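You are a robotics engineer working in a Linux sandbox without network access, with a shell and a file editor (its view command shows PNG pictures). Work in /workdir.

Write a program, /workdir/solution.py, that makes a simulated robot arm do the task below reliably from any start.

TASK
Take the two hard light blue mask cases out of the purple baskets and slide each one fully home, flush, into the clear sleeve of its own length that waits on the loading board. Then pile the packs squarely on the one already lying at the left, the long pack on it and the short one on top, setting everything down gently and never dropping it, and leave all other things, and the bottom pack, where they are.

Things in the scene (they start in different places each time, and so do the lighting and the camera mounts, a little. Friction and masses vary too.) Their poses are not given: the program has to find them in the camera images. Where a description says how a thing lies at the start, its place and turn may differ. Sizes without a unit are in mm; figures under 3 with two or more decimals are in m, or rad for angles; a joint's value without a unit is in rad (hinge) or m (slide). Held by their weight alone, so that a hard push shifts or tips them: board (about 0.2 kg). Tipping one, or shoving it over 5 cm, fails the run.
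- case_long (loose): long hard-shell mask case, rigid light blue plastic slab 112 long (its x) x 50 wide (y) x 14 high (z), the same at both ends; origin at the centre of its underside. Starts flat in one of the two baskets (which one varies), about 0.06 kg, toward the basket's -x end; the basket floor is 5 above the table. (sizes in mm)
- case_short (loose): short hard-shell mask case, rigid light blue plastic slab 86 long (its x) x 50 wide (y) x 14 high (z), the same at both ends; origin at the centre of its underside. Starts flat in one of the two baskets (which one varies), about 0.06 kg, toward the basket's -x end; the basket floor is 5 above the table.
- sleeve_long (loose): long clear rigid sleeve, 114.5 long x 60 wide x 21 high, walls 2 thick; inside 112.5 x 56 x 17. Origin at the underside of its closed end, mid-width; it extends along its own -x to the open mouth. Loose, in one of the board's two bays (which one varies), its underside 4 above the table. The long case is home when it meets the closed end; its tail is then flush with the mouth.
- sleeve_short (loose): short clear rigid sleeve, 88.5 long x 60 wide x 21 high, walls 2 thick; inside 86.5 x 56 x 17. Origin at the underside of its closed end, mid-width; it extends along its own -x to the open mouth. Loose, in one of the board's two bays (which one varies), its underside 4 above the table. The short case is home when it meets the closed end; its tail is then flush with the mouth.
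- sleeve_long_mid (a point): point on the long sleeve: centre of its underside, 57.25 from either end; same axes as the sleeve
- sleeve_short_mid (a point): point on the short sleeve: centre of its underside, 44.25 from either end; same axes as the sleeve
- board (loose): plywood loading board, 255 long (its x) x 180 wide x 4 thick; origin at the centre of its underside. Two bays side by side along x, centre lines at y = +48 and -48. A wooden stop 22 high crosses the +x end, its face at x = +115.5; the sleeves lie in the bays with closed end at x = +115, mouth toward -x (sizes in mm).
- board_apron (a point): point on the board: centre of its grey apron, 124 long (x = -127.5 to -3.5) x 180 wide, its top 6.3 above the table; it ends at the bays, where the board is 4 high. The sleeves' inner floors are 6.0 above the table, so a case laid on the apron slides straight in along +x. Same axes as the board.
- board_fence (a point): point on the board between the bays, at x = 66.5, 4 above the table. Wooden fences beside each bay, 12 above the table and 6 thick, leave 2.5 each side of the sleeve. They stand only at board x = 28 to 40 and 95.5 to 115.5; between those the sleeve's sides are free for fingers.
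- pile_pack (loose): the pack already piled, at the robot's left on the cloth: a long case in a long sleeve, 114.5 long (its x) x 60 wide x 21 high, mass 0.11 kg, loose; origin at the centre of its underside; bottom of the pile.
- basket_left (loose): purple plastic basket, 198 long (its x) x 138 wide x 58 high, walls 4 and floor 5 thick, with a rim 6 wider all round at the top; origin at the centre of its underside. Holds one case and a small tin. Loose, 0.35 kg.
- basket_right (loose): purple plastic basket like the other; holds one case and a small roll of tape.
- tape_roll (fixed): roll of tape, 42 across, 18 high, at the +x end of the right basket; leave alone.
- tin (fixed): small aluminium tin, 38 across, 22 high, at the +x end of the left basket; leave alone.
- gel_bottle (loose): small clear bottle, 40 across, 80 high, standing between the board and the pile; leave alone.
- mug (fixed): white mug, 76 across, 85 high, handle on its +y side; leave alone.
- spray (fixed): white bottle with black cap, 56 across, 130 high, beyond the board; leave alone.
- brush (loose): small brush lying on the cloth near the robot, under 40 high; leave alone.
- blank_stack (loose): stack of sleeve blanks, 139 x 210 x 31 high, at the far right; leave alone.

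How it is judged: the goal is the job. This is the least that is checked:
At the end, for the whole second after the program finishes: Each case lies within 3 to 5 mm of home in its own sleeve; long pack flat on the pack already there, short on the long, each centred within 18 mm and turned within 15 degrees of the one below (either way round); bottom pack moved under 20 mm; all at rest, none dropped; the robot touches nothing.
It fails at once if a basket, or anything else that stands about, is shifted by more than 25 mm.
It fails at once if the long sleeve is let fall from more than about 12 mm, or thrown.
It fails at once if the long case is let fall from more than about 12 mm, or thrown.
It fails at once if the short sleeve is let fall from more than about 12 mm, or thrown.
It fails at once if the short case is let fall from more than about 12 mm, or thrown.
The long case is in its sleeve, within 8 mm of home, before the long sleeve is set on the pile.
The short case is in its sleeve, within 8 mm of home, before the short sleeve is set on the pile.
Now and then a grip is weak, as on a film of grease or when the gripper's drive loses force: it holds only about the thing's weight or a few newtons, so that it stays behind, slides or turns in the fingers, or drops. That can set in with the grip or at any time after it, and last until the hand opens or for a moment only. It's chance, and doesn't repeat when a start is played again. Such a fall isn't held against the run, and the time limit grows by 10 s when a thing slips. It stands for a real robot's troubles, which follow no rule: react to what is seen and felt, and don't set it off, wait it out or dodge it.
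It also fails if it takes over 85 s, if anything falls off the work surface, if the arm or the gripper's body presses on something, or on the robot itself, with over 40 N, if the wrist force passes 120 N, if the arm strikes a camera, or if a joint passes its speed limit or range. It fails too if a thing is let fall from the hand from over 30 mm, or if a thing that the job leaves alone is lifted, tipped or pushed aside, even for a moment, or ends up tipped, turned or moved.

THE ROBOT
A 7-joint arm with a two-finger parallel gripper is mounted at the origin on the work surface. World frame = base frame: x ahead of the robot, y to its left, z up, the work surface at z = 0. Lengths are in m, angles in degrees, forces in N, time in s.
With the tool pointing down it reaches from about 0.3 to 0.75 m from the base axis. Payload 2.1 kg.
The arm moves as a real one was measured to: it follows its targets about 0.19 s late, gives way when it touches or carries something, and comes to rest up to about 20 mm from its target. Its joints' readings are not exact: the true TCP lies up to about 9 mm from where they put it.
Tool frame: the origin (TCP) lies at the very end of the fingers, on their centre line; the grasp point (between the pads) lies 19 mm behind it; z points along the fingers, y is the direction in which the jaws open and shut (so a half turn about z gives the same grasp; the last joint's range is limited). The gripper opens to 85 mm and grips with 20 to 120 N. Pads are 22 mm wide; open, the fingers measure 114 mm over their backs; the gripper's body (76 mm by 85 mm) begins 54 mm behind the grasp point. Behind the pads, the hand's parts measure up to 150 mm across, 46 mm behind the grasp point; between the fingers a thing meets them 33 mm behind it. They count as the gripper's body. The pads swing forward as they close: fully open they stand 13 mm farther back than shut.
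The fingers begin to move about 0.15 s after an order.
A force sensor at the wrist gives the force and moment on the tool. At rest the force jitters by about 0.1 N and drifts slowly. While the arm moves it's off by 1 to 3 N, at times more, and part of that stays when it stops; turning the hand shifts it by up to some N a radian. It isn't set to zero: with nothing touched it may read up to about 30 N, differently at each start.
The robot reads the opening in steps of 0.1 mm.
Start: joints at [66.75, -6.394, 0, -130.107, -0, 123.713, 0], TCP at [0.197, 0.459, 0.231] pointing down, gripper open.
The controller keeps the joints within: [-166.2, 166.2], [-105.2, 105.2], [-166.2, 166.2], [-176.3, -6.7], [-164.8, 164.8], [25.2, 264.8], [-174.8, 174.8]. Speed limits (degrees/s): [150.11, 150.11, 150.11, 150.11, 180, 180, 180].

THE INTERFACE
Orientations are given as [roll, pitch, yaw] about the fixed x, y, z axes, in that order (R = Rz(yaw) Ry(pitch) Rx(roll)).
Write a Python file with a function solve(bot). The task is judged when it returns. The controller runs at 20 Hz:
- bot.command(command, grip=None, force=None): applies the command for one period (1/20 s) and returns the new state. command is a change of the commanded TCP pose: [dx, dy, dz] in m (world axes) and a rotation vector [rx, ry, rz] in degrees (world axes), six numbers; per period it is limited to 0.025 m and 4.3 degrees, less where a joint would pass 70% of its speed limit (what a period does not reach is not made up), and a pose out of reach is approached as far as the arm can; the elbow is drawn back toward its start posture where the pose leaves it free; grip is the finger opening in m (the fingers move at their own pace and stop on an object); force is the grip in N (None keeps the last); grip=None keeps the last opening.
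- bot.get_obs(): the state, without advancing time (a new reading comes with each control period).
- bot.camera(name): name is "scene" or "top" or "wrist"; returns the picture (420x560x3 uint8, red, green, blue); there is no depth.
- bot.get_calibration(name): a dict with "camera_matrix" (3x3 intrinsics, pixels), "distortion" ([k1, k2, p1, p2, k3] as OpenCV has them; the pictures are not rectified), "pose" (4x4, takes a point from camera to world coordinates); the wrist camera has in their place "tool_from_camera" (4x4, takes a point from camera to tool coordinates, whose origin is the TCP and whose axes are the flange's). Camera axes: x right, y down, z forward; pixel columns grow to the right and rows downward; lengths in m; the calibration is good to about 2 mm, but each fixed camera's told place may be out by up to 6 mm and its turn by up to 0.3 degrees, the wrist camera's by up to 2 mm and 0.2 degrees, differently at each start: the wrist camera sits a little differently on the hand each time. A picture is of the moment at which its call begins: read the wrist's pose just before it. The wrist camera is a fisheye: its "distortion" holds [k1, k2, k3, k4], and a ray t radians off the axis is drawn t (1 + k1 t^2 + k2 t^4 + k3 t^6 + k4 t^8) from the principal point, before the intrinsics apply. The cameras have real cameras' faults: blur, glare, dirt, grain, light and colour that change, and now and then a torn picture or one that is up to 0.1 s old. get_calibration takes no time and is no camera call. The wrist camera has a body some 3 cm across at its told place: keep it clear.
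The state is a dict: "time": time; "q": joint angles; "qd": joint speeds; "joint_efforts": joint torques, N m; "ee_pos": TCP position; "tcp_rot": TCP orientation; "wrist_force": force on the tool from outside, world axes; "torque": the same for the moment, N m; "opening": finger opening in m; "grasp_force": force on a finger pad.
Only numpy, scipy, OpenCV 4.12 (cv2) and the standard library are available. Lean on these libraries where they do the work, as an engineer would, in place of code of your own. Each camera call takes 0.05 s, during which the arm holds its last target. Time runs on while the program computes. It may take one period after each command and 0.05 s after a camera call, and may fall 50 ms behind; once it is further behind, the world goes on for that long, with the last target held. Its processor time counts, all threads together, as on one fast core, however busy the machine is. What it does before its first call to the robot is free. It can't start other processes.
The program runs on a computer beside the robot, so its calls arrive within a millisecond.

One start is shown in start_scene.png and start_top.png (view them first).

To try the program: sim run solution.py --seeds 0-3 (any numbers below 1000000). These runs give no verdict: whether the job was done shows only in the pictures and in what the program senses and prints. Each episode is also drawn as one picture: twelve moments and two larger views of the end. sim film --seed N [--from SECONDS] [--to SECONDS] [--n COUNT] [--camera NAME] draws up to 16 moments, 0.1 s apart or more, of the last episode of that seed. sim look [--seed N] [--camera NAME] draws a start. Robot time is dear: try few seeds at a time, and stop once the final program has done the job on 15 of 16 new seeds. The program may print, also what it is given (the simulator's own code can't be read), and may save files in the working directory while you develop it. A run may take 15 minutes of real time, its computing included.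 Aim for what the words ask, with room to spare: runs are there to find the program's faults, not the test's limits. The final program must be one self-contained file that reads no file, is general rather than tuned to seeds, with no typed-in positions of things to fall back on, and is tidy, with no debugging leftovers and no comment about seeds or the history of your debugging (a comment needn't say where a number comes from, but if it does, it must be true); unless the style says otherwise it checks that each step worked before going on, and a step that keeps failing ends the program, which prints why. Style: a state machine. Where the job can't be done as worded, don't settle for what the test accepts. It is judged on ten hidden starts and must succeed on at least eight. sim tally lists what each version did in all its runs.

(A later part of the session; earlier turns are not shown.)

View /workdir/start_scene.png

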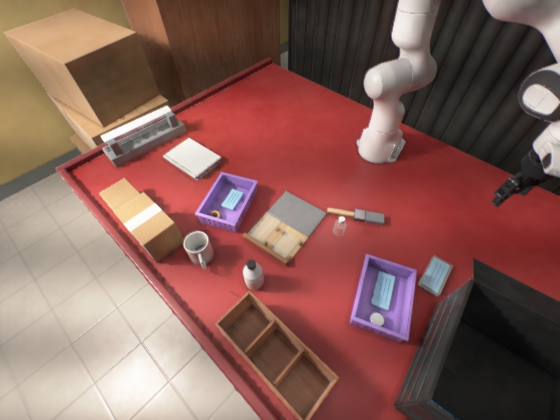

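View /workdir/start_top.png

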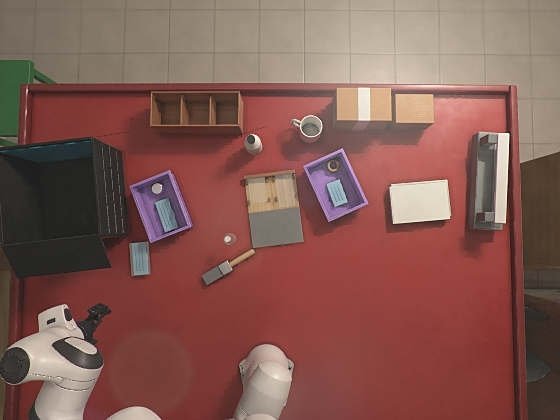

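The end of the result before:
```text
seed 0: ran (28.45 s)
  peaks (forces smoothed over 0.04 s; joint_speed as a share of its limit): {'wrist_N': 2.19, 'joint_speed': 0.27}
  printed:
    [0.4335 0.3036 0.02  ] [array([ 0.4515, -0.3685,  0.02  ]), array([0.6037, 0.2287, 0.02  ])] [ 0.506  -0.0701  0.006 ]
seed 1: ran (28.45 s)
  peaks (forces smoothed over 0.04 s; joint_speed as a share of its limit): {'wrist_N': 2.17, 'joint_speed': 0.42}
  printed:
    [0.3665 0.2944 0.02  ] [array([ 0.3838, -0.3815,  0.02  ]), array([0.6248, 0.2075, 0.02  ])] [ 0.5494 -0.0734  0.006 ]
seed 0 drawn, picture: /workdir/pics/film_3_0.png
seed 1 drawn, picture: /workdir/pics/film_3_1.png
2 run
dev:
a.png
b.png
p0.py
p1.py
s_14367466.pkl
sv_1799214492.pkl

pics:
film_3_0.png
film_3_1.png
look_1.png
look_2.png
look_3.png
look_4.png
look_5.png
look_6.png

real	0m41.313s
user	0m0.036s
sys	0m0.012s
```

```bash
cd /workdir; python3 -c "
import cv2,numpy as np,pickle,glob
d=pickle.load(open(glob.glob('dev/sv_*.pkl')[0],'rb'))
ims=[]
for n,t,o,im in d['shots']:
  if n=='wrist' or t=='b_hi':
    im=im[...,::-1].copy();cv2.putText(im,t,(5,20),0,.7,(0,255,0),2);ims.append(im);print(t,o['ee_pos'])
while len(ims)%3:ims.append(ims[0]*0)
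cv2.imwrite('dev/a.png',np.vstack([np.hstack(ims[i:i+3]) for i in range(0,len(ims),3)]))
import matplotlib;matplotlib.use('Agg');import matplotlib.pyplot as plt
L=d['log'];P=np.array([l[0] for l in L]);E=np.array([l[2]['ee_pos'] for l in L]);t=np.array([l[2]['time'] for l in L])
f,a=plt.subplots(6,1,figsize=(16,14))
a[0].plot(t,P);a[0].plot(t,E,'--');a[1].plot(t[4:],(E[4:]-P[:-4])*1000);a[1].grid()
a[2].plot(t,[l[2]['wrist_force'] for l in L]);a[3].plot(t,[[ (l[2]['tcp_rot'][0]%360)-180,l[2]['tcp_rot'][1],np.clip(l[2]['tcp_rot'][2]-l[1],-3,3)] for l in L]);a[4].plot(t,[l[2]['opening'] for l in L]);a[5].plot(t,[l[2]['torque'] for l in L])
plt.savefig('dev/b.png')
"
```

View /workdir/dev/a.png

View /workdir/dev/b.png

```text
start [0.19725058 0.45907132 0.22851677]
pile_hi [0.4301878  0.29759848 0.15873583]
pile_lo [0.43252962 0.29934869 0.07510958]
l_hi [0.60454534 0.22741748 0.15660289]
l_lo [0.6020577  0.22742931 0.08508098]
b_hi [ 0.56919999 -0.07093083  0.15625725]
b_hi [ 0.569186   -0.07105483  0.15621447]
b_hi [ 0.5691863  -0.07122555  0.15618597]
b_mid [ 0.56287597 -0.07097556  0.0749317 ]
b_mid [ 0.56286061 -0.07089337  0.0748598 ]
b_lo [ 0.5301433  -0.02175584  0.03958496]
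b_lo2 [ 0.52240136 -0.11813472  0.04283252]
r_hi [ 0.45122871 -0.36818265  0.15654001]
r_lo [ 0.44900433 -0.36709772  0.0852939 ]
Traceback (most recent call last):
  File "<string>", line 10, in <module>
    import matplotlib;matplotlib.use('Agg');import matplotlib.pyplot as plt
    ^^^^^^^^^^^^^^^^^
ModuleNotFoundError: No module named 'matplotlib'
```

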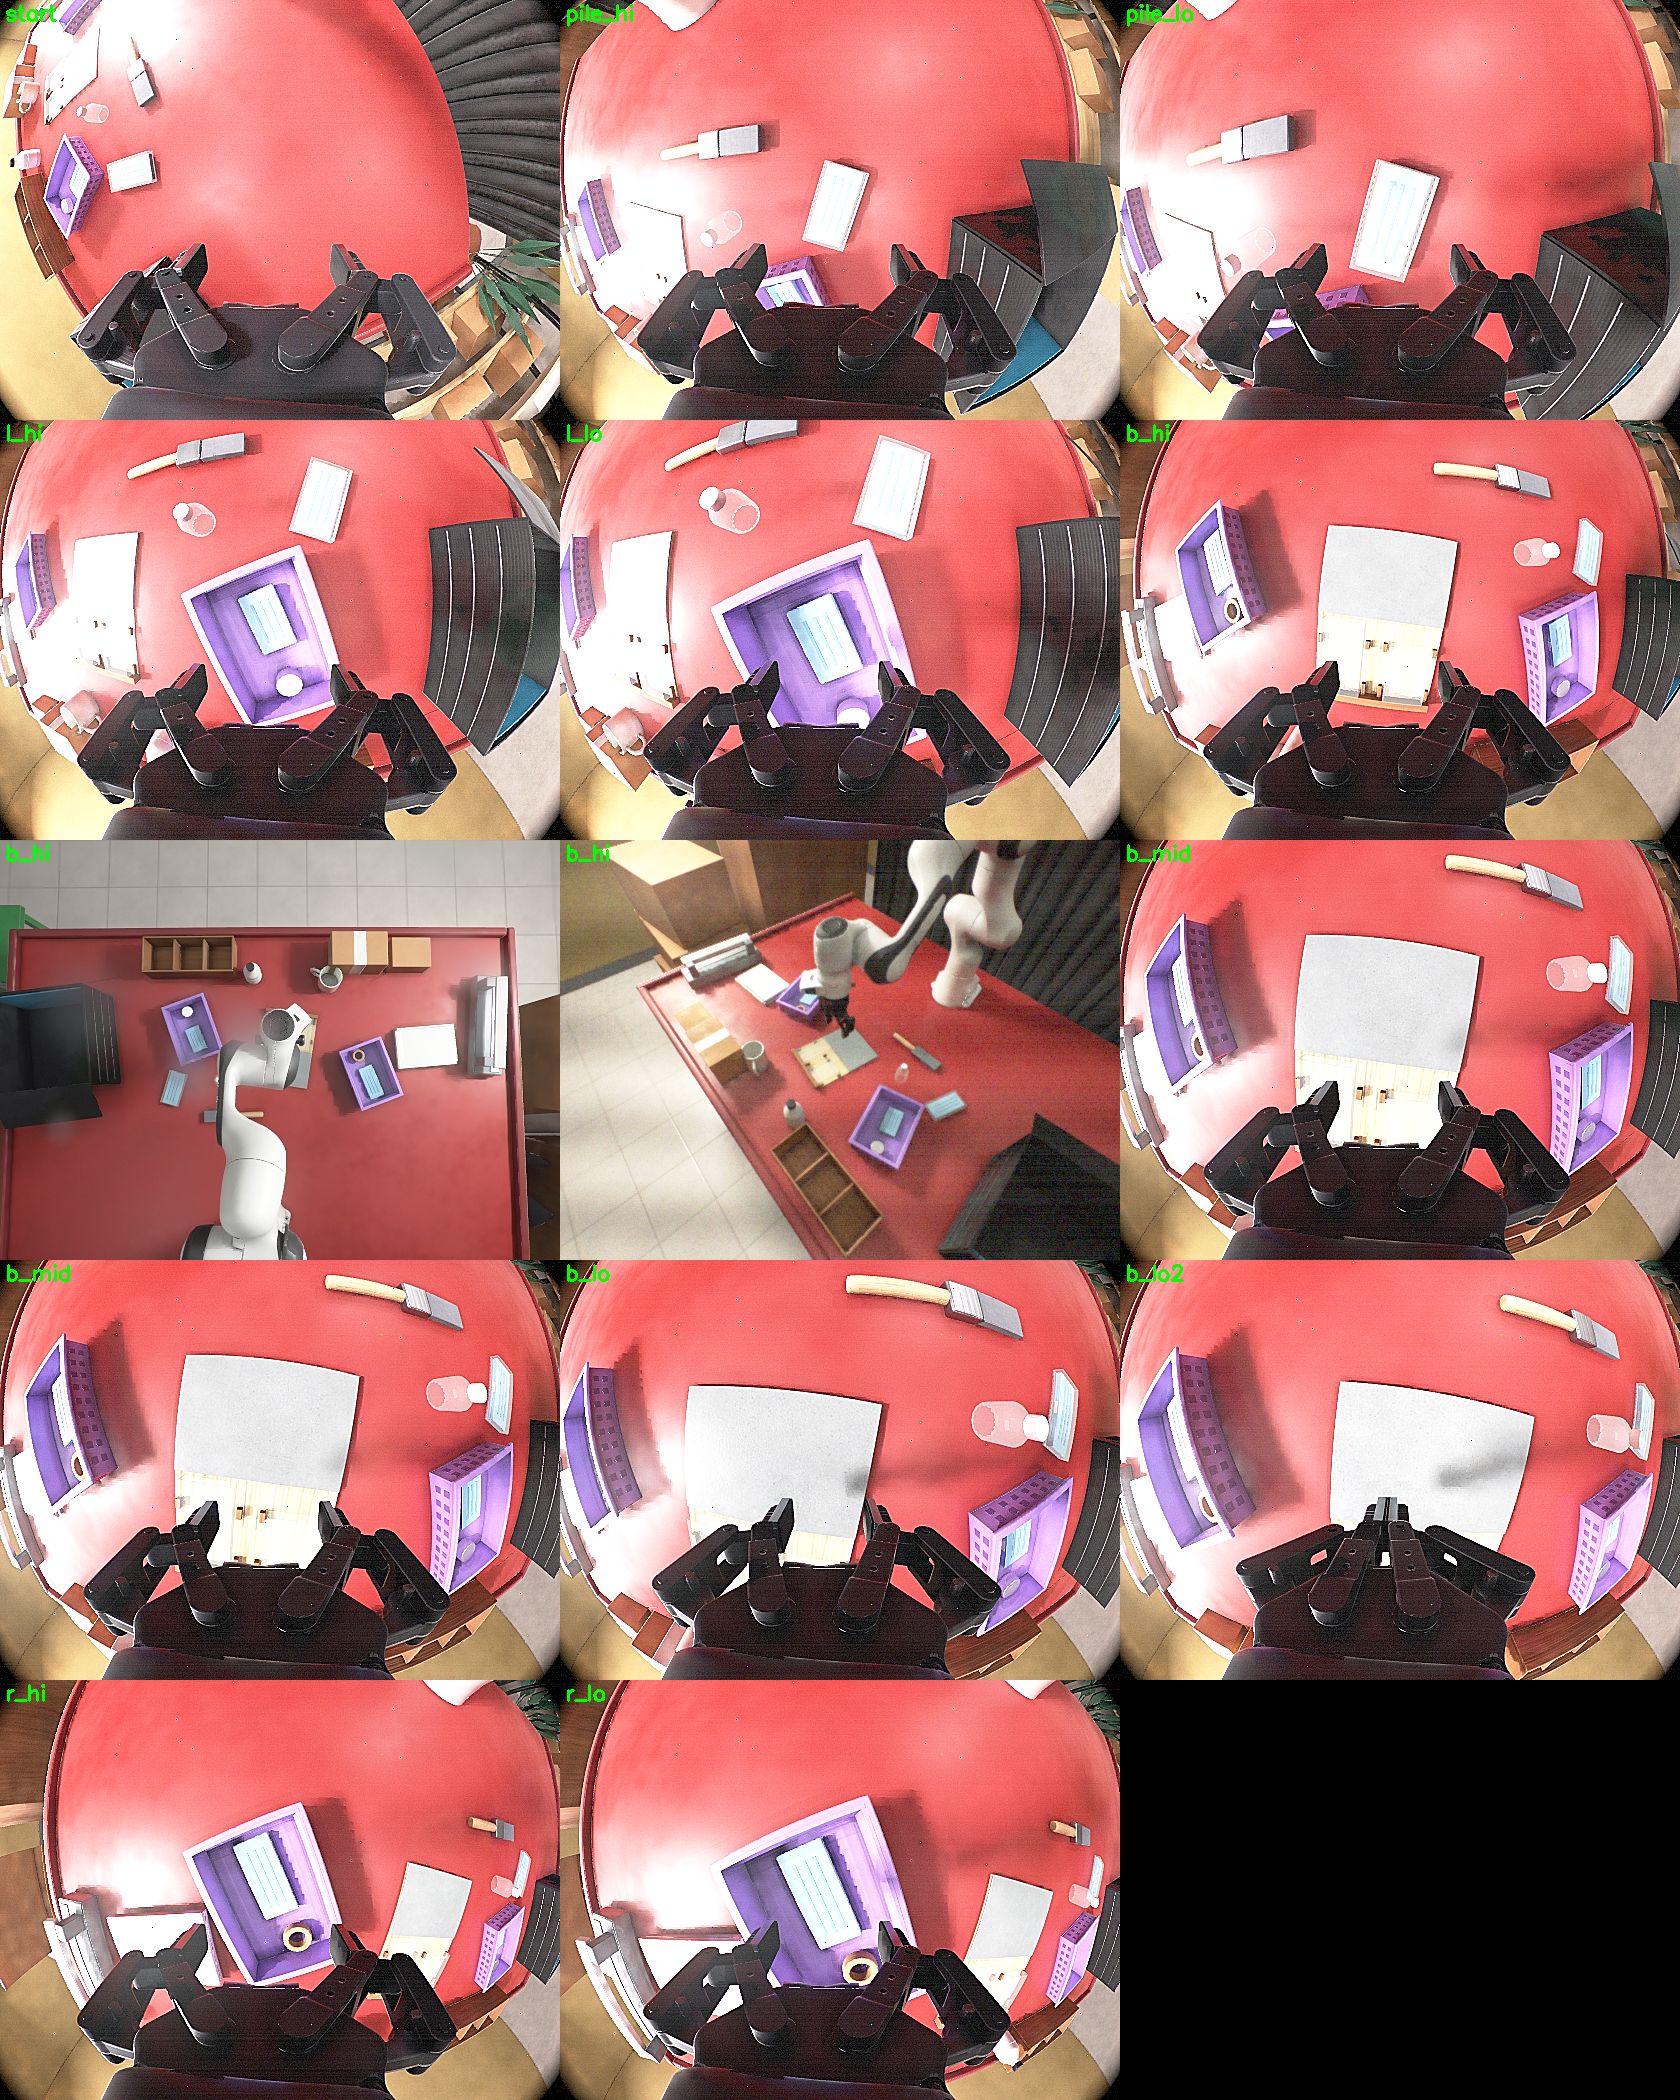

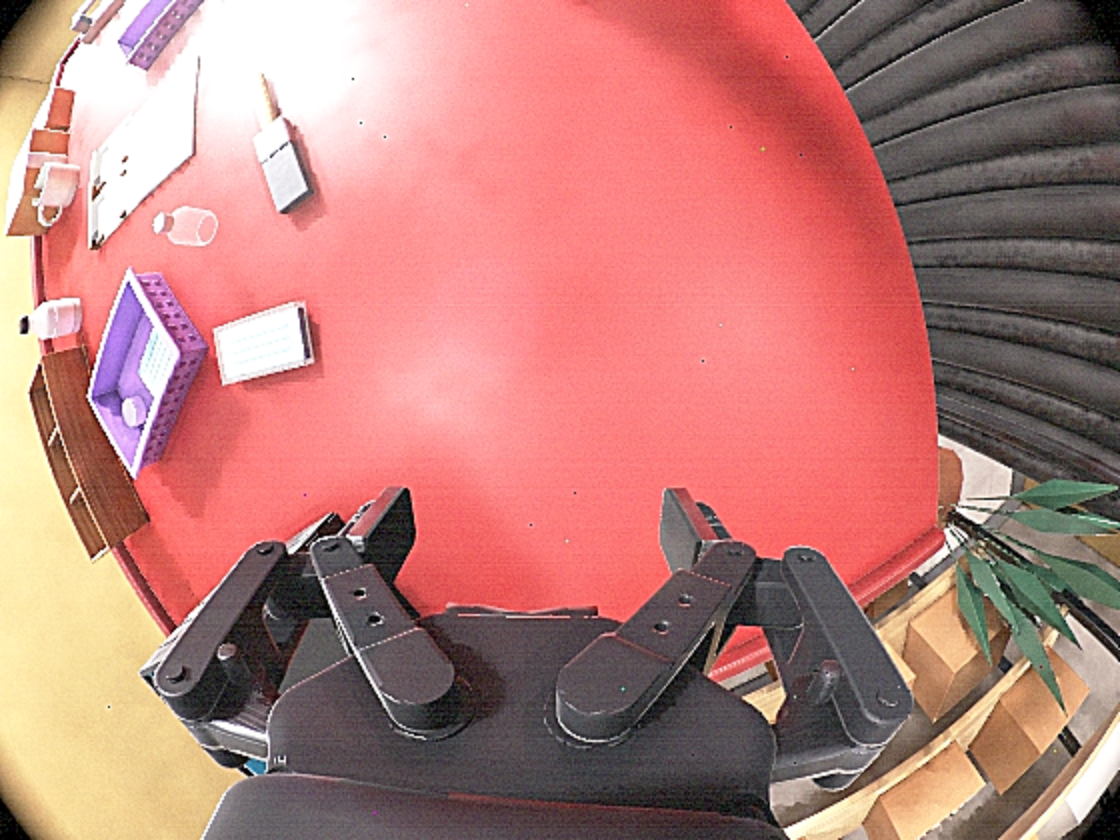

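```bash
cd /workdir; cat > dev/plot.py <<'E'
import cv2,numpy as np
def plot(panels,fn,W=1600,H=230):
    out=[]
    for name,t,Y in panels:
        Y=np.array(Y,float).reshape(len(t),-1);t=np.array(t)
        im=np.full((H,W,3),255,np.uint8);lo,hi=np.nanmin(Y),np.nanmax(Y)+1e-9
        X=lambda v:(60+(v-t[0])/(t[-1]-t[0])*(W-70));Z=lambda v:(H-15-(v-lo)/(hi-lo)*(H-30))
        st=10**np.floor(np.log10((hi-lo)/3));st*=(1 if (hi-lo)/st<9 else 2 if (hi-lo)/st<18 else 5)
        for v in np.arange(np.ceil(lo/st)*st,hi,st):
            cv2.line(im,(60,int(Z(v))),(W,int(Z(v))),(220,)*3);cv2.putText(im,'%.4g'%round(v,6),(0,int(Z(v))+4),0,.4,(0,0,0))
        for v in np.arange(np.ceil(t[0]),t[-1],1 if t[-1]-t[0]<45 else 2):
            cv2.line(im,(int(X(v)),0),(int(X(v)),H),(220,)*3);cv2.putText(im,'%d'%v,(int(X(v)),H-2),0,.4,(0,0,0))
        for k in range(Y.shape[1]):
            cv2.polylines(im,[np.c_[X(t),Z(Y[:,k])].astype(np.int32)],False,[(0,0,255),(0,160,0),(255,0,0),(150,150,255),(120,220,120),(255,180,120)][k%6],1,cv2.LINE_AA)
        cv2.putText(im,name,(70,14),0,.5,(0,0,0));out.append(im)
    cv2.imwrite(fn,np.vstack(out))
E
cd dev; python3 -c "
import cv2,numpy as np,pickle,glob
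from plot import plot
d=pickle.load(open(glob.glob('sv_*.pkl')[0],'rb'))
L=d['log'];P=np.array([l[0] for l in L]);E=np.array([l[2]['ee_pos'] for l in L]);t=np.array([l[2]['time'] for l in L])
k=(t>14.5)&(t<24)
plot([('pos',t,np.c_[P,E]),('err',t[4:],(E[4:]-P[:-4])*1000),('fine',t[k],np.c_[E[k]-P[k][-30],P[k]-P[k][-30]].clip(-.015,.015)*1000),('F',t,[l[2]['wrist_force']-L[0][2]['wrist_force'] for l in L]),('rot',t,[[ (l[2]['tcp_rot'][0]%360)-180,l[2]['tcp_rot'][1],np.clip(l[2]['tcp_rot'][2]-l[1],-3,3)] for l in L]),('op',t,[l[2]['opening'] for l in L]),('T',t,[l[2]['torque'] for l in L])],'b.png')
S={(n,t):im for n,t,o,im in d['shots']}
z=lambda im,x,y,w,s:cv2.resize(im[y:y+w,x:x+w,::-1],(780,780),interpolation=cv2.INTER_CUBIC)
cv2.imwrite('a.png',np.hstack([z(S['wrist','b_hi'],180,160,160,5),z(S['top','start'],235,150,100,5)]))
"
```

View /workdir/dev/a.png

View /workdir/dev/b.png

View /workdir/pics/film_3_1.png

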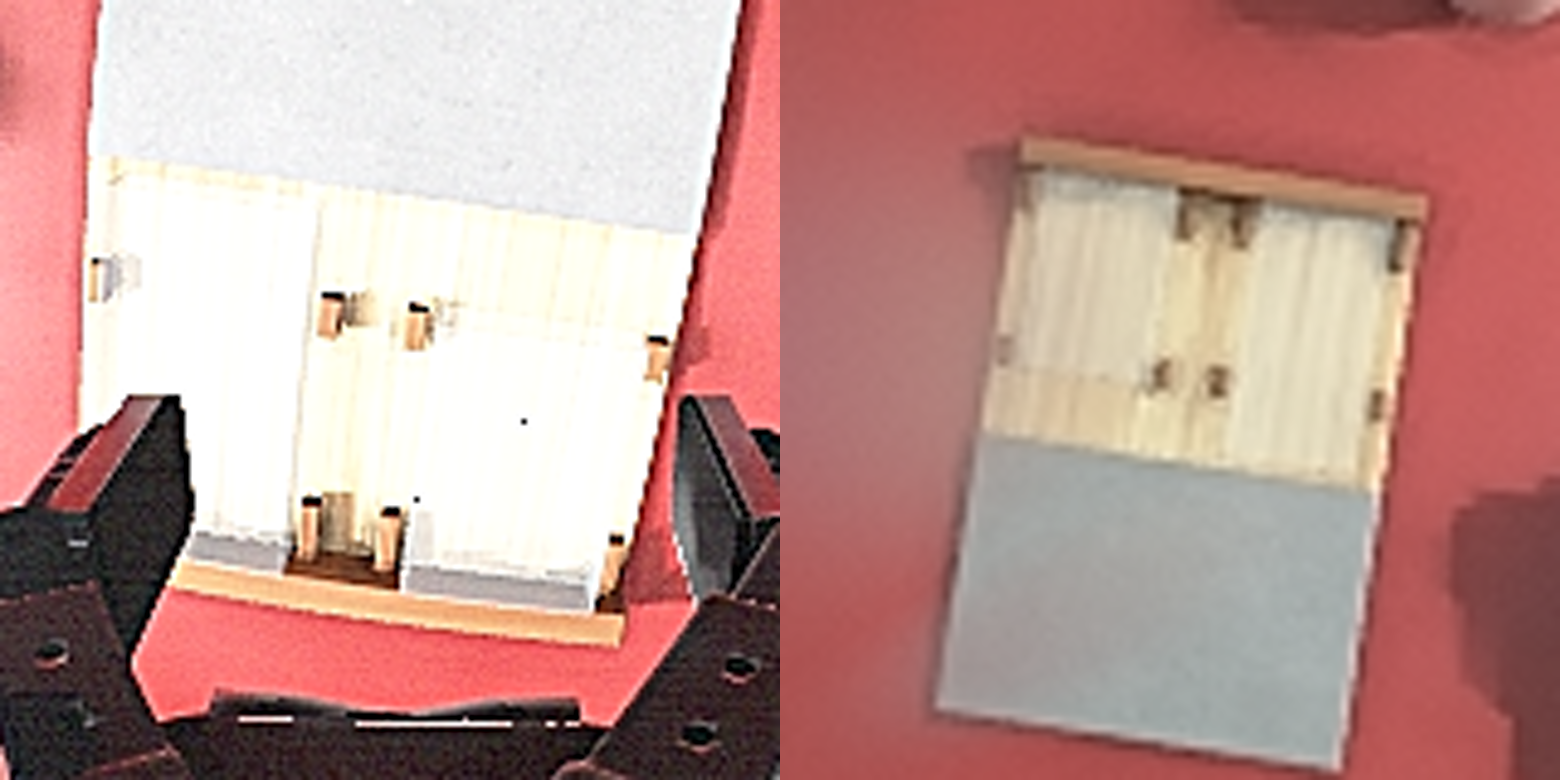

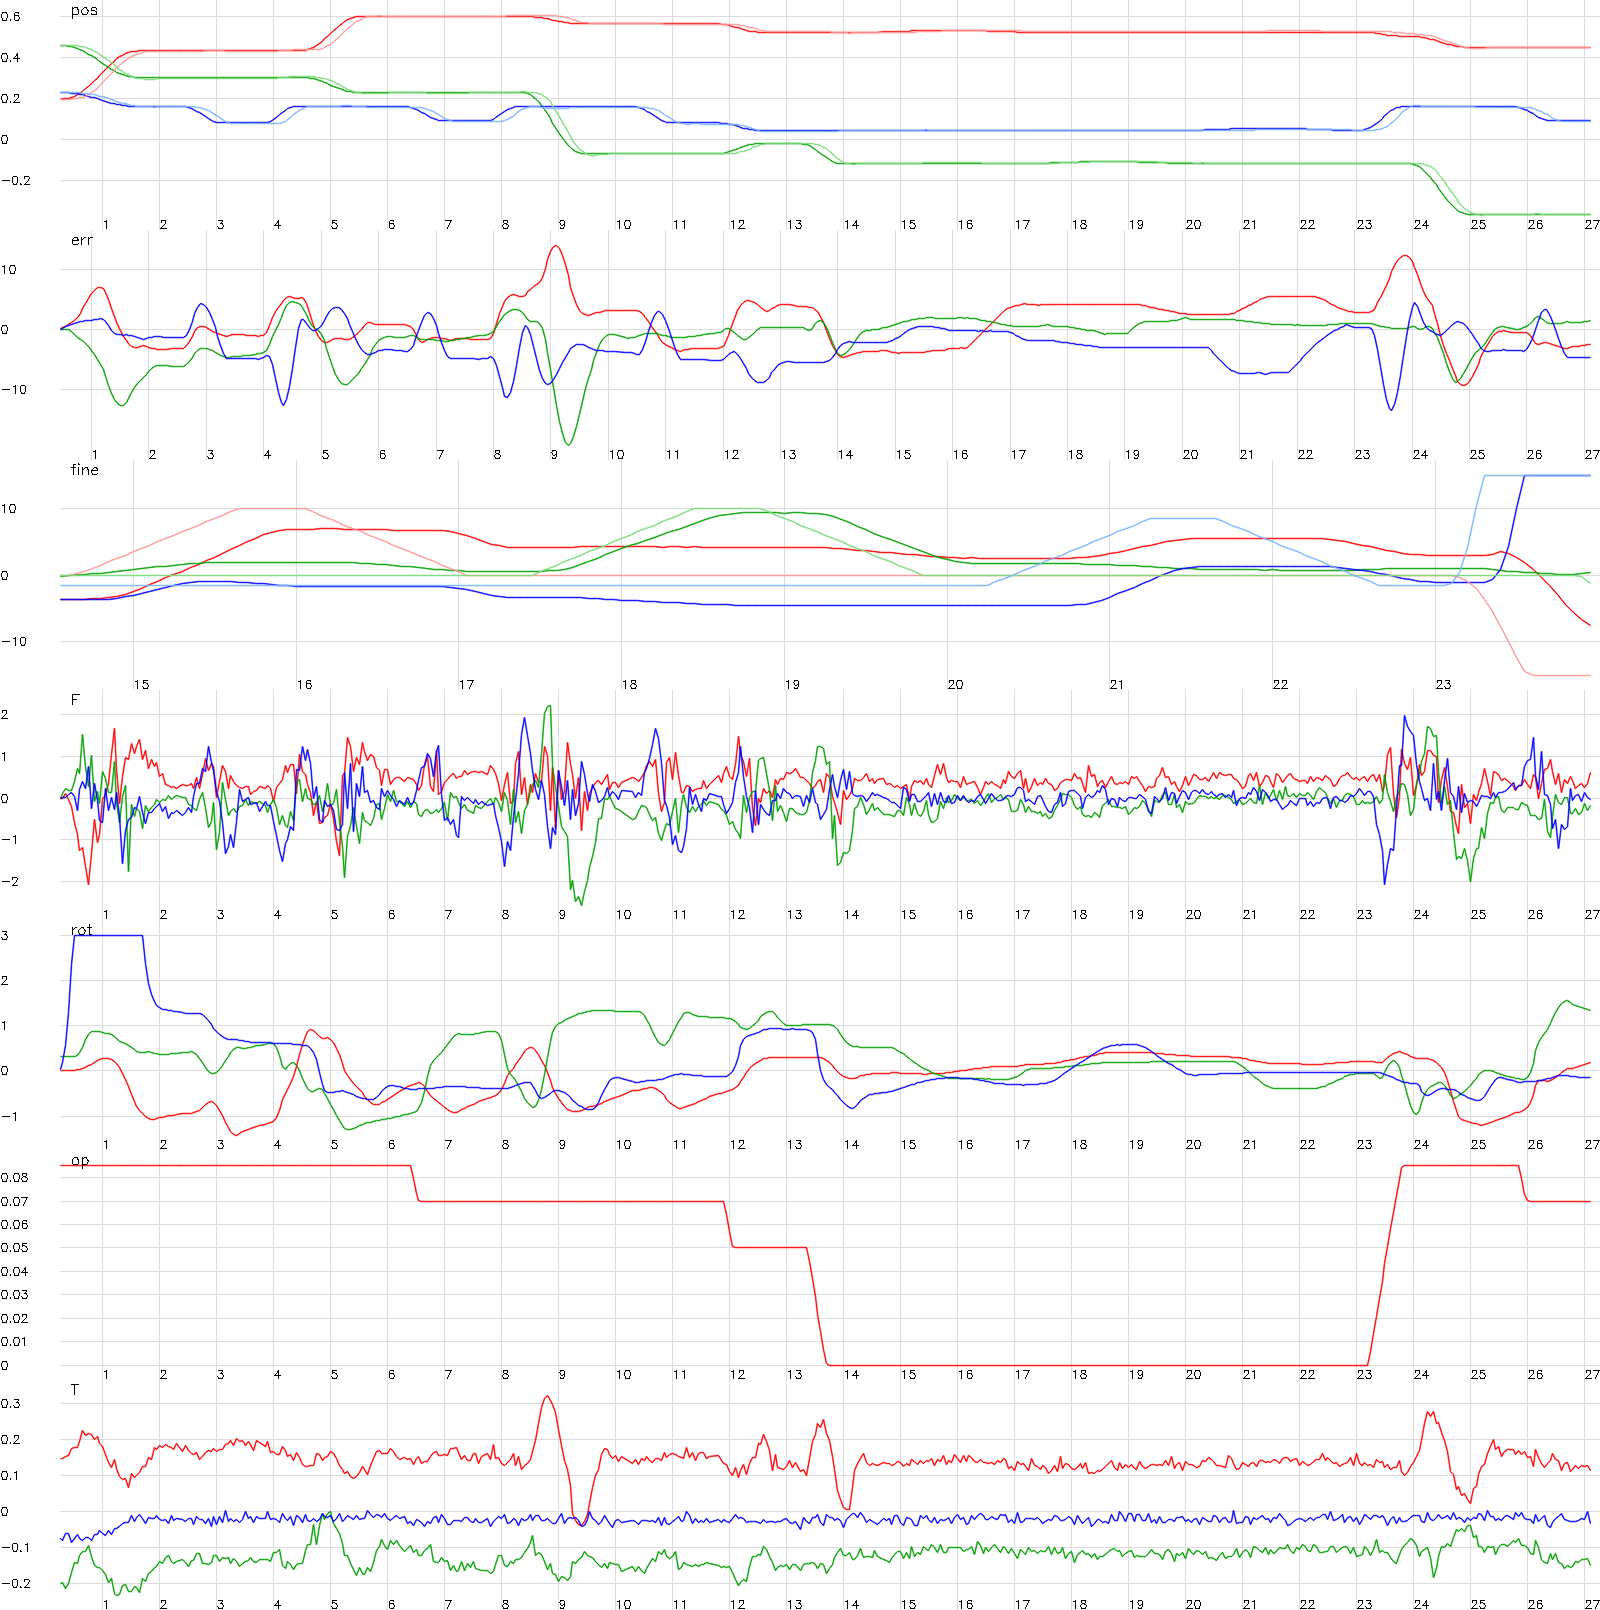

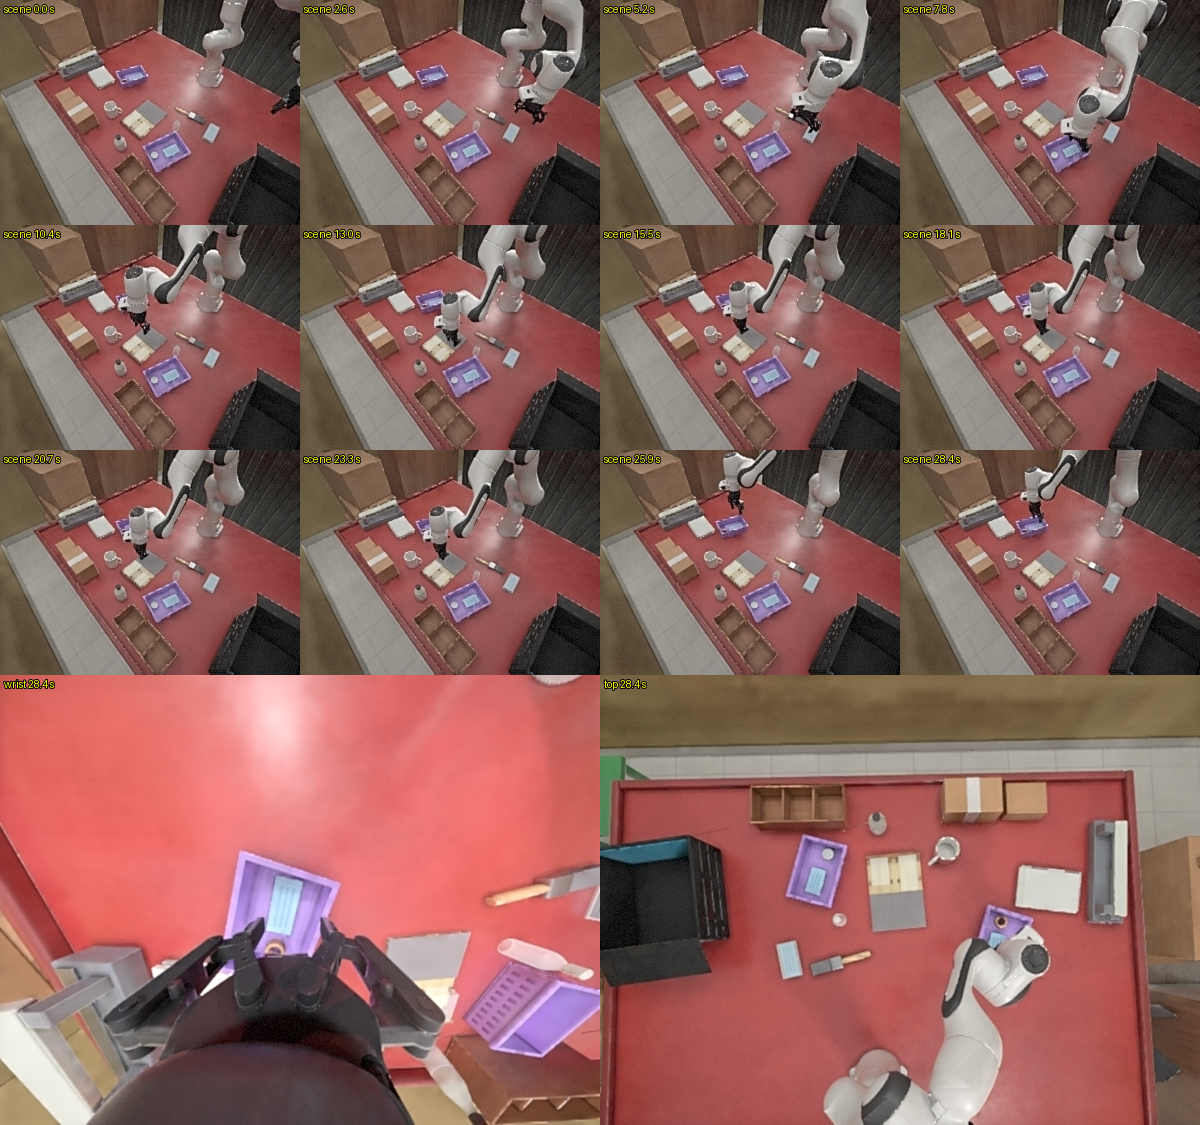

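```bash
cd /workdir/dev; mv sv_1*.pkl sv_0.pkl; cat > p2.py <<'E'
import numpy as np, cv2, pickle, os
from scipy.spatial.transform import Rotation as Rot
def solve(bot):
    cal={n:bot.get_calibration(n) for n in ("scene","top","wrist")}
    shots=[];log=[]
    def snap(n,tag):
        o=bot.get_obs(); im=bot.camera(n); shots.append((n,tag,o,im)); return im
    for k in range(3):snap('top','start')
    snap('scene','start')
    P=np.array([0.197,0.459,0.231]);R=[Rot.from_euler('xyz',[180,0,66.75],degrees=True)]
    def step(d,r,grip=None):
        P[:]+=d;R[0]=Rot.from_rotvec(r,degrees=True)*R[0]
        o=bot.command([*d,*r],grip);log.append((P.copy(),R[0].as_matrix(),o))
    Z=np.zeros(3)
    def go(d,r,T,hold,grip=None):
        n=max(1,int(T*20))
        s=np.linspace(0,1,n+1);s=s**3*(10-15*s+6*s*s)
        for k in np.diff(s):step(np.array(d)*k,np.array(r)*k,grip)
        for k in range(int(hold*20)):step(Z,Z,grip)
    go(np.array([.55,-.05,.16])-P,[0,0,-66.75],2.5,1)
    for ax in range(3):
        for sg in (1,1,-1,-1): go(np.eye(3)[ax]*.015*sg,Z,0,.9)
    for ax in range(3):
        for sg in (1,-1): go(Z,np.eye(3)[ax]*3*sg,0,.9)
    rng=np.random.default_rng(0);c=P.copy();cr=np.zeros(3)
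    for k in range(20):
        r=rng.uniform(-3,3,3)*(k%2)
        go(c+rng.uniform(-.03,.03,3)-P,r-cr,rng.uniform(.6,1.5),.3);cr=r
    go(np.array([.57,-.07,.12])-P,Z,1,.6)
    for g in (.085,.07,.06,.05,.035,.02,0):
        go(Z,Z,0,.5,g);snap('wrist','g%.3f'%g)
    pickle.dump(dict(cal=cal,shots=shots,log=log),open('dev/id_%s.pkl'%os.urandom(3).hex(),'wb'))
E
cd ..; sim run dev/p2.py --seeds 2; cd dev; cat > kin.py <<'E'
import numpy as np
DH=[(0,.333,0),(0,0,-90),(0,.316,90),(.0825,0,90),(-.0825,.384,-90),(0,0,90),(.088,0,90)]
def fk(q,L=.107):
    T=np.eye(4);Ts=[]
    for (a,d,al),t in zip(DH,q):
        al=np.radians(al);ca,sa,c,s=np.cos(al),np.sin(al),np.cos(t),np.sin(t)
        T=T@np.array([[c,-s,0,a],[s*ca,c*ca,-sa,-sa*d],[s*sa,c*sa,ca,ca*d],[0,0,0,1]]);Ts.append(T)
    p=T[:3,3]+T[:3,2]*L
    J=np.array([np.r_[np.cross(t[:3,2],p-t[:3,3]),t[:3,2]] for t in Ts]).T
    return p,T[:3,:3],J,Ts
E
python3 -c "
import numpy as np,pickle,glob
from kin import *;from plot import plot
from scipy.spatial.transform import Rotation as Rot
np.set_printoptions(precision=4,suppress=True,linewidth=150)
d=pickle.load(open(glob.glob('id_*.pkl')[0],'rb'));L=d['log']
for i in (0,100,500):
  o=L[i][2];p,R,J,_=fk(np.radians(o['q']));print(R.T@(o['ee_pos']-p),(Rot.from_matrix(R).inv()*Rot.from_euler('xyz',o['tcp_rot'],degrees=True)).as_rotvec(degrees=True),o['q'])
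t=np.array([l[2]['time'] for l in L]);P=np.array([l[0] for l in L]);E=np.array([l[2]['ee_pos'] for l in L])
R0=Rot.from_euler('x',180,degrees=True).inv()
A=np.array([(Rot.from_matrix(l[1])*R0).as_rotvec(degrees=True) for l in L]);B=np.array([(Rot.from_euler('xyz',l[2]['tcp_rot'],degrees=True)*R0).as_rotvec(degrees=True) for l in L])
k=(t>3)&(t<21);k2=(t>21)&(t<46)
plot([('p',t[k],np.c_[E[k]-P[65],P[k]-P[65]]*1e3),('r',t[k],np.c_[B[k],A[k]]),('p',t[k2],np.c_[E[k2]-P[65],P[k2]-P[65]]*1e3),('r',t[k2],np.c_[B[k2],A[k2]])],'b.png',H=330)
for s in (88,160,232):print((E[s-1:s+14]-E[s-1]).T[(s-88)//72]*1e3,(P[s-1:s+2]-P[s-1]).sum(1))
"
```

View /workdir/dev/b.png

```text
seed 2: ran (53.25 s)
  peaks (forces smoothed over 0.04 s; joint_speed as a share of its limit): {'wrist_N': 1.34, 'joint_speed': 0.25}
seed 2 drawn, picture: /workdir/pics/film_4_2.png
1 run
[ 0.     -0.      0.1734] [ 0.  0. -0.] [  66.7494   -6.0421   -0.0009 -130.0721    0.0006  123.7193    0.0027]
[-0.     -0.      0.1734] [0. 0. 0.] [   4.8444   12.2794  -10.0254 -119.1426    3.3008  131.9902   -7.5196]
[ 0.     -0.      0.1734] [0. 0. 0.] [  -5.1641    8.1526   -0.2804 -120.9277   -1.605   128.8668   -6.0006]
[ 0.      0.0461  0.113   0.3407  2.3299  5.6018  8.8224 11.4577 13.3509 14.5986 15.3255 15.6869 15.8181 15.8565 15.8681] [0.    0.    0.015]
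[ 0.     -0.036  -0.1272 -0.2399 -0.3468 -0.4781 -0.5962 -0.4058  1.3627  4.7482  8.3669 11.4527 13.5514 14.5986 14.8788] [0. 0. 0.]
[0.     0.1523 0.1536 0.129  0.1399 0.1006 0.1049 0.1246 0.1235 0.1351 0.1378 0.2147 1.0494 3.2077 5.9226] [0. 0. 0.]
```

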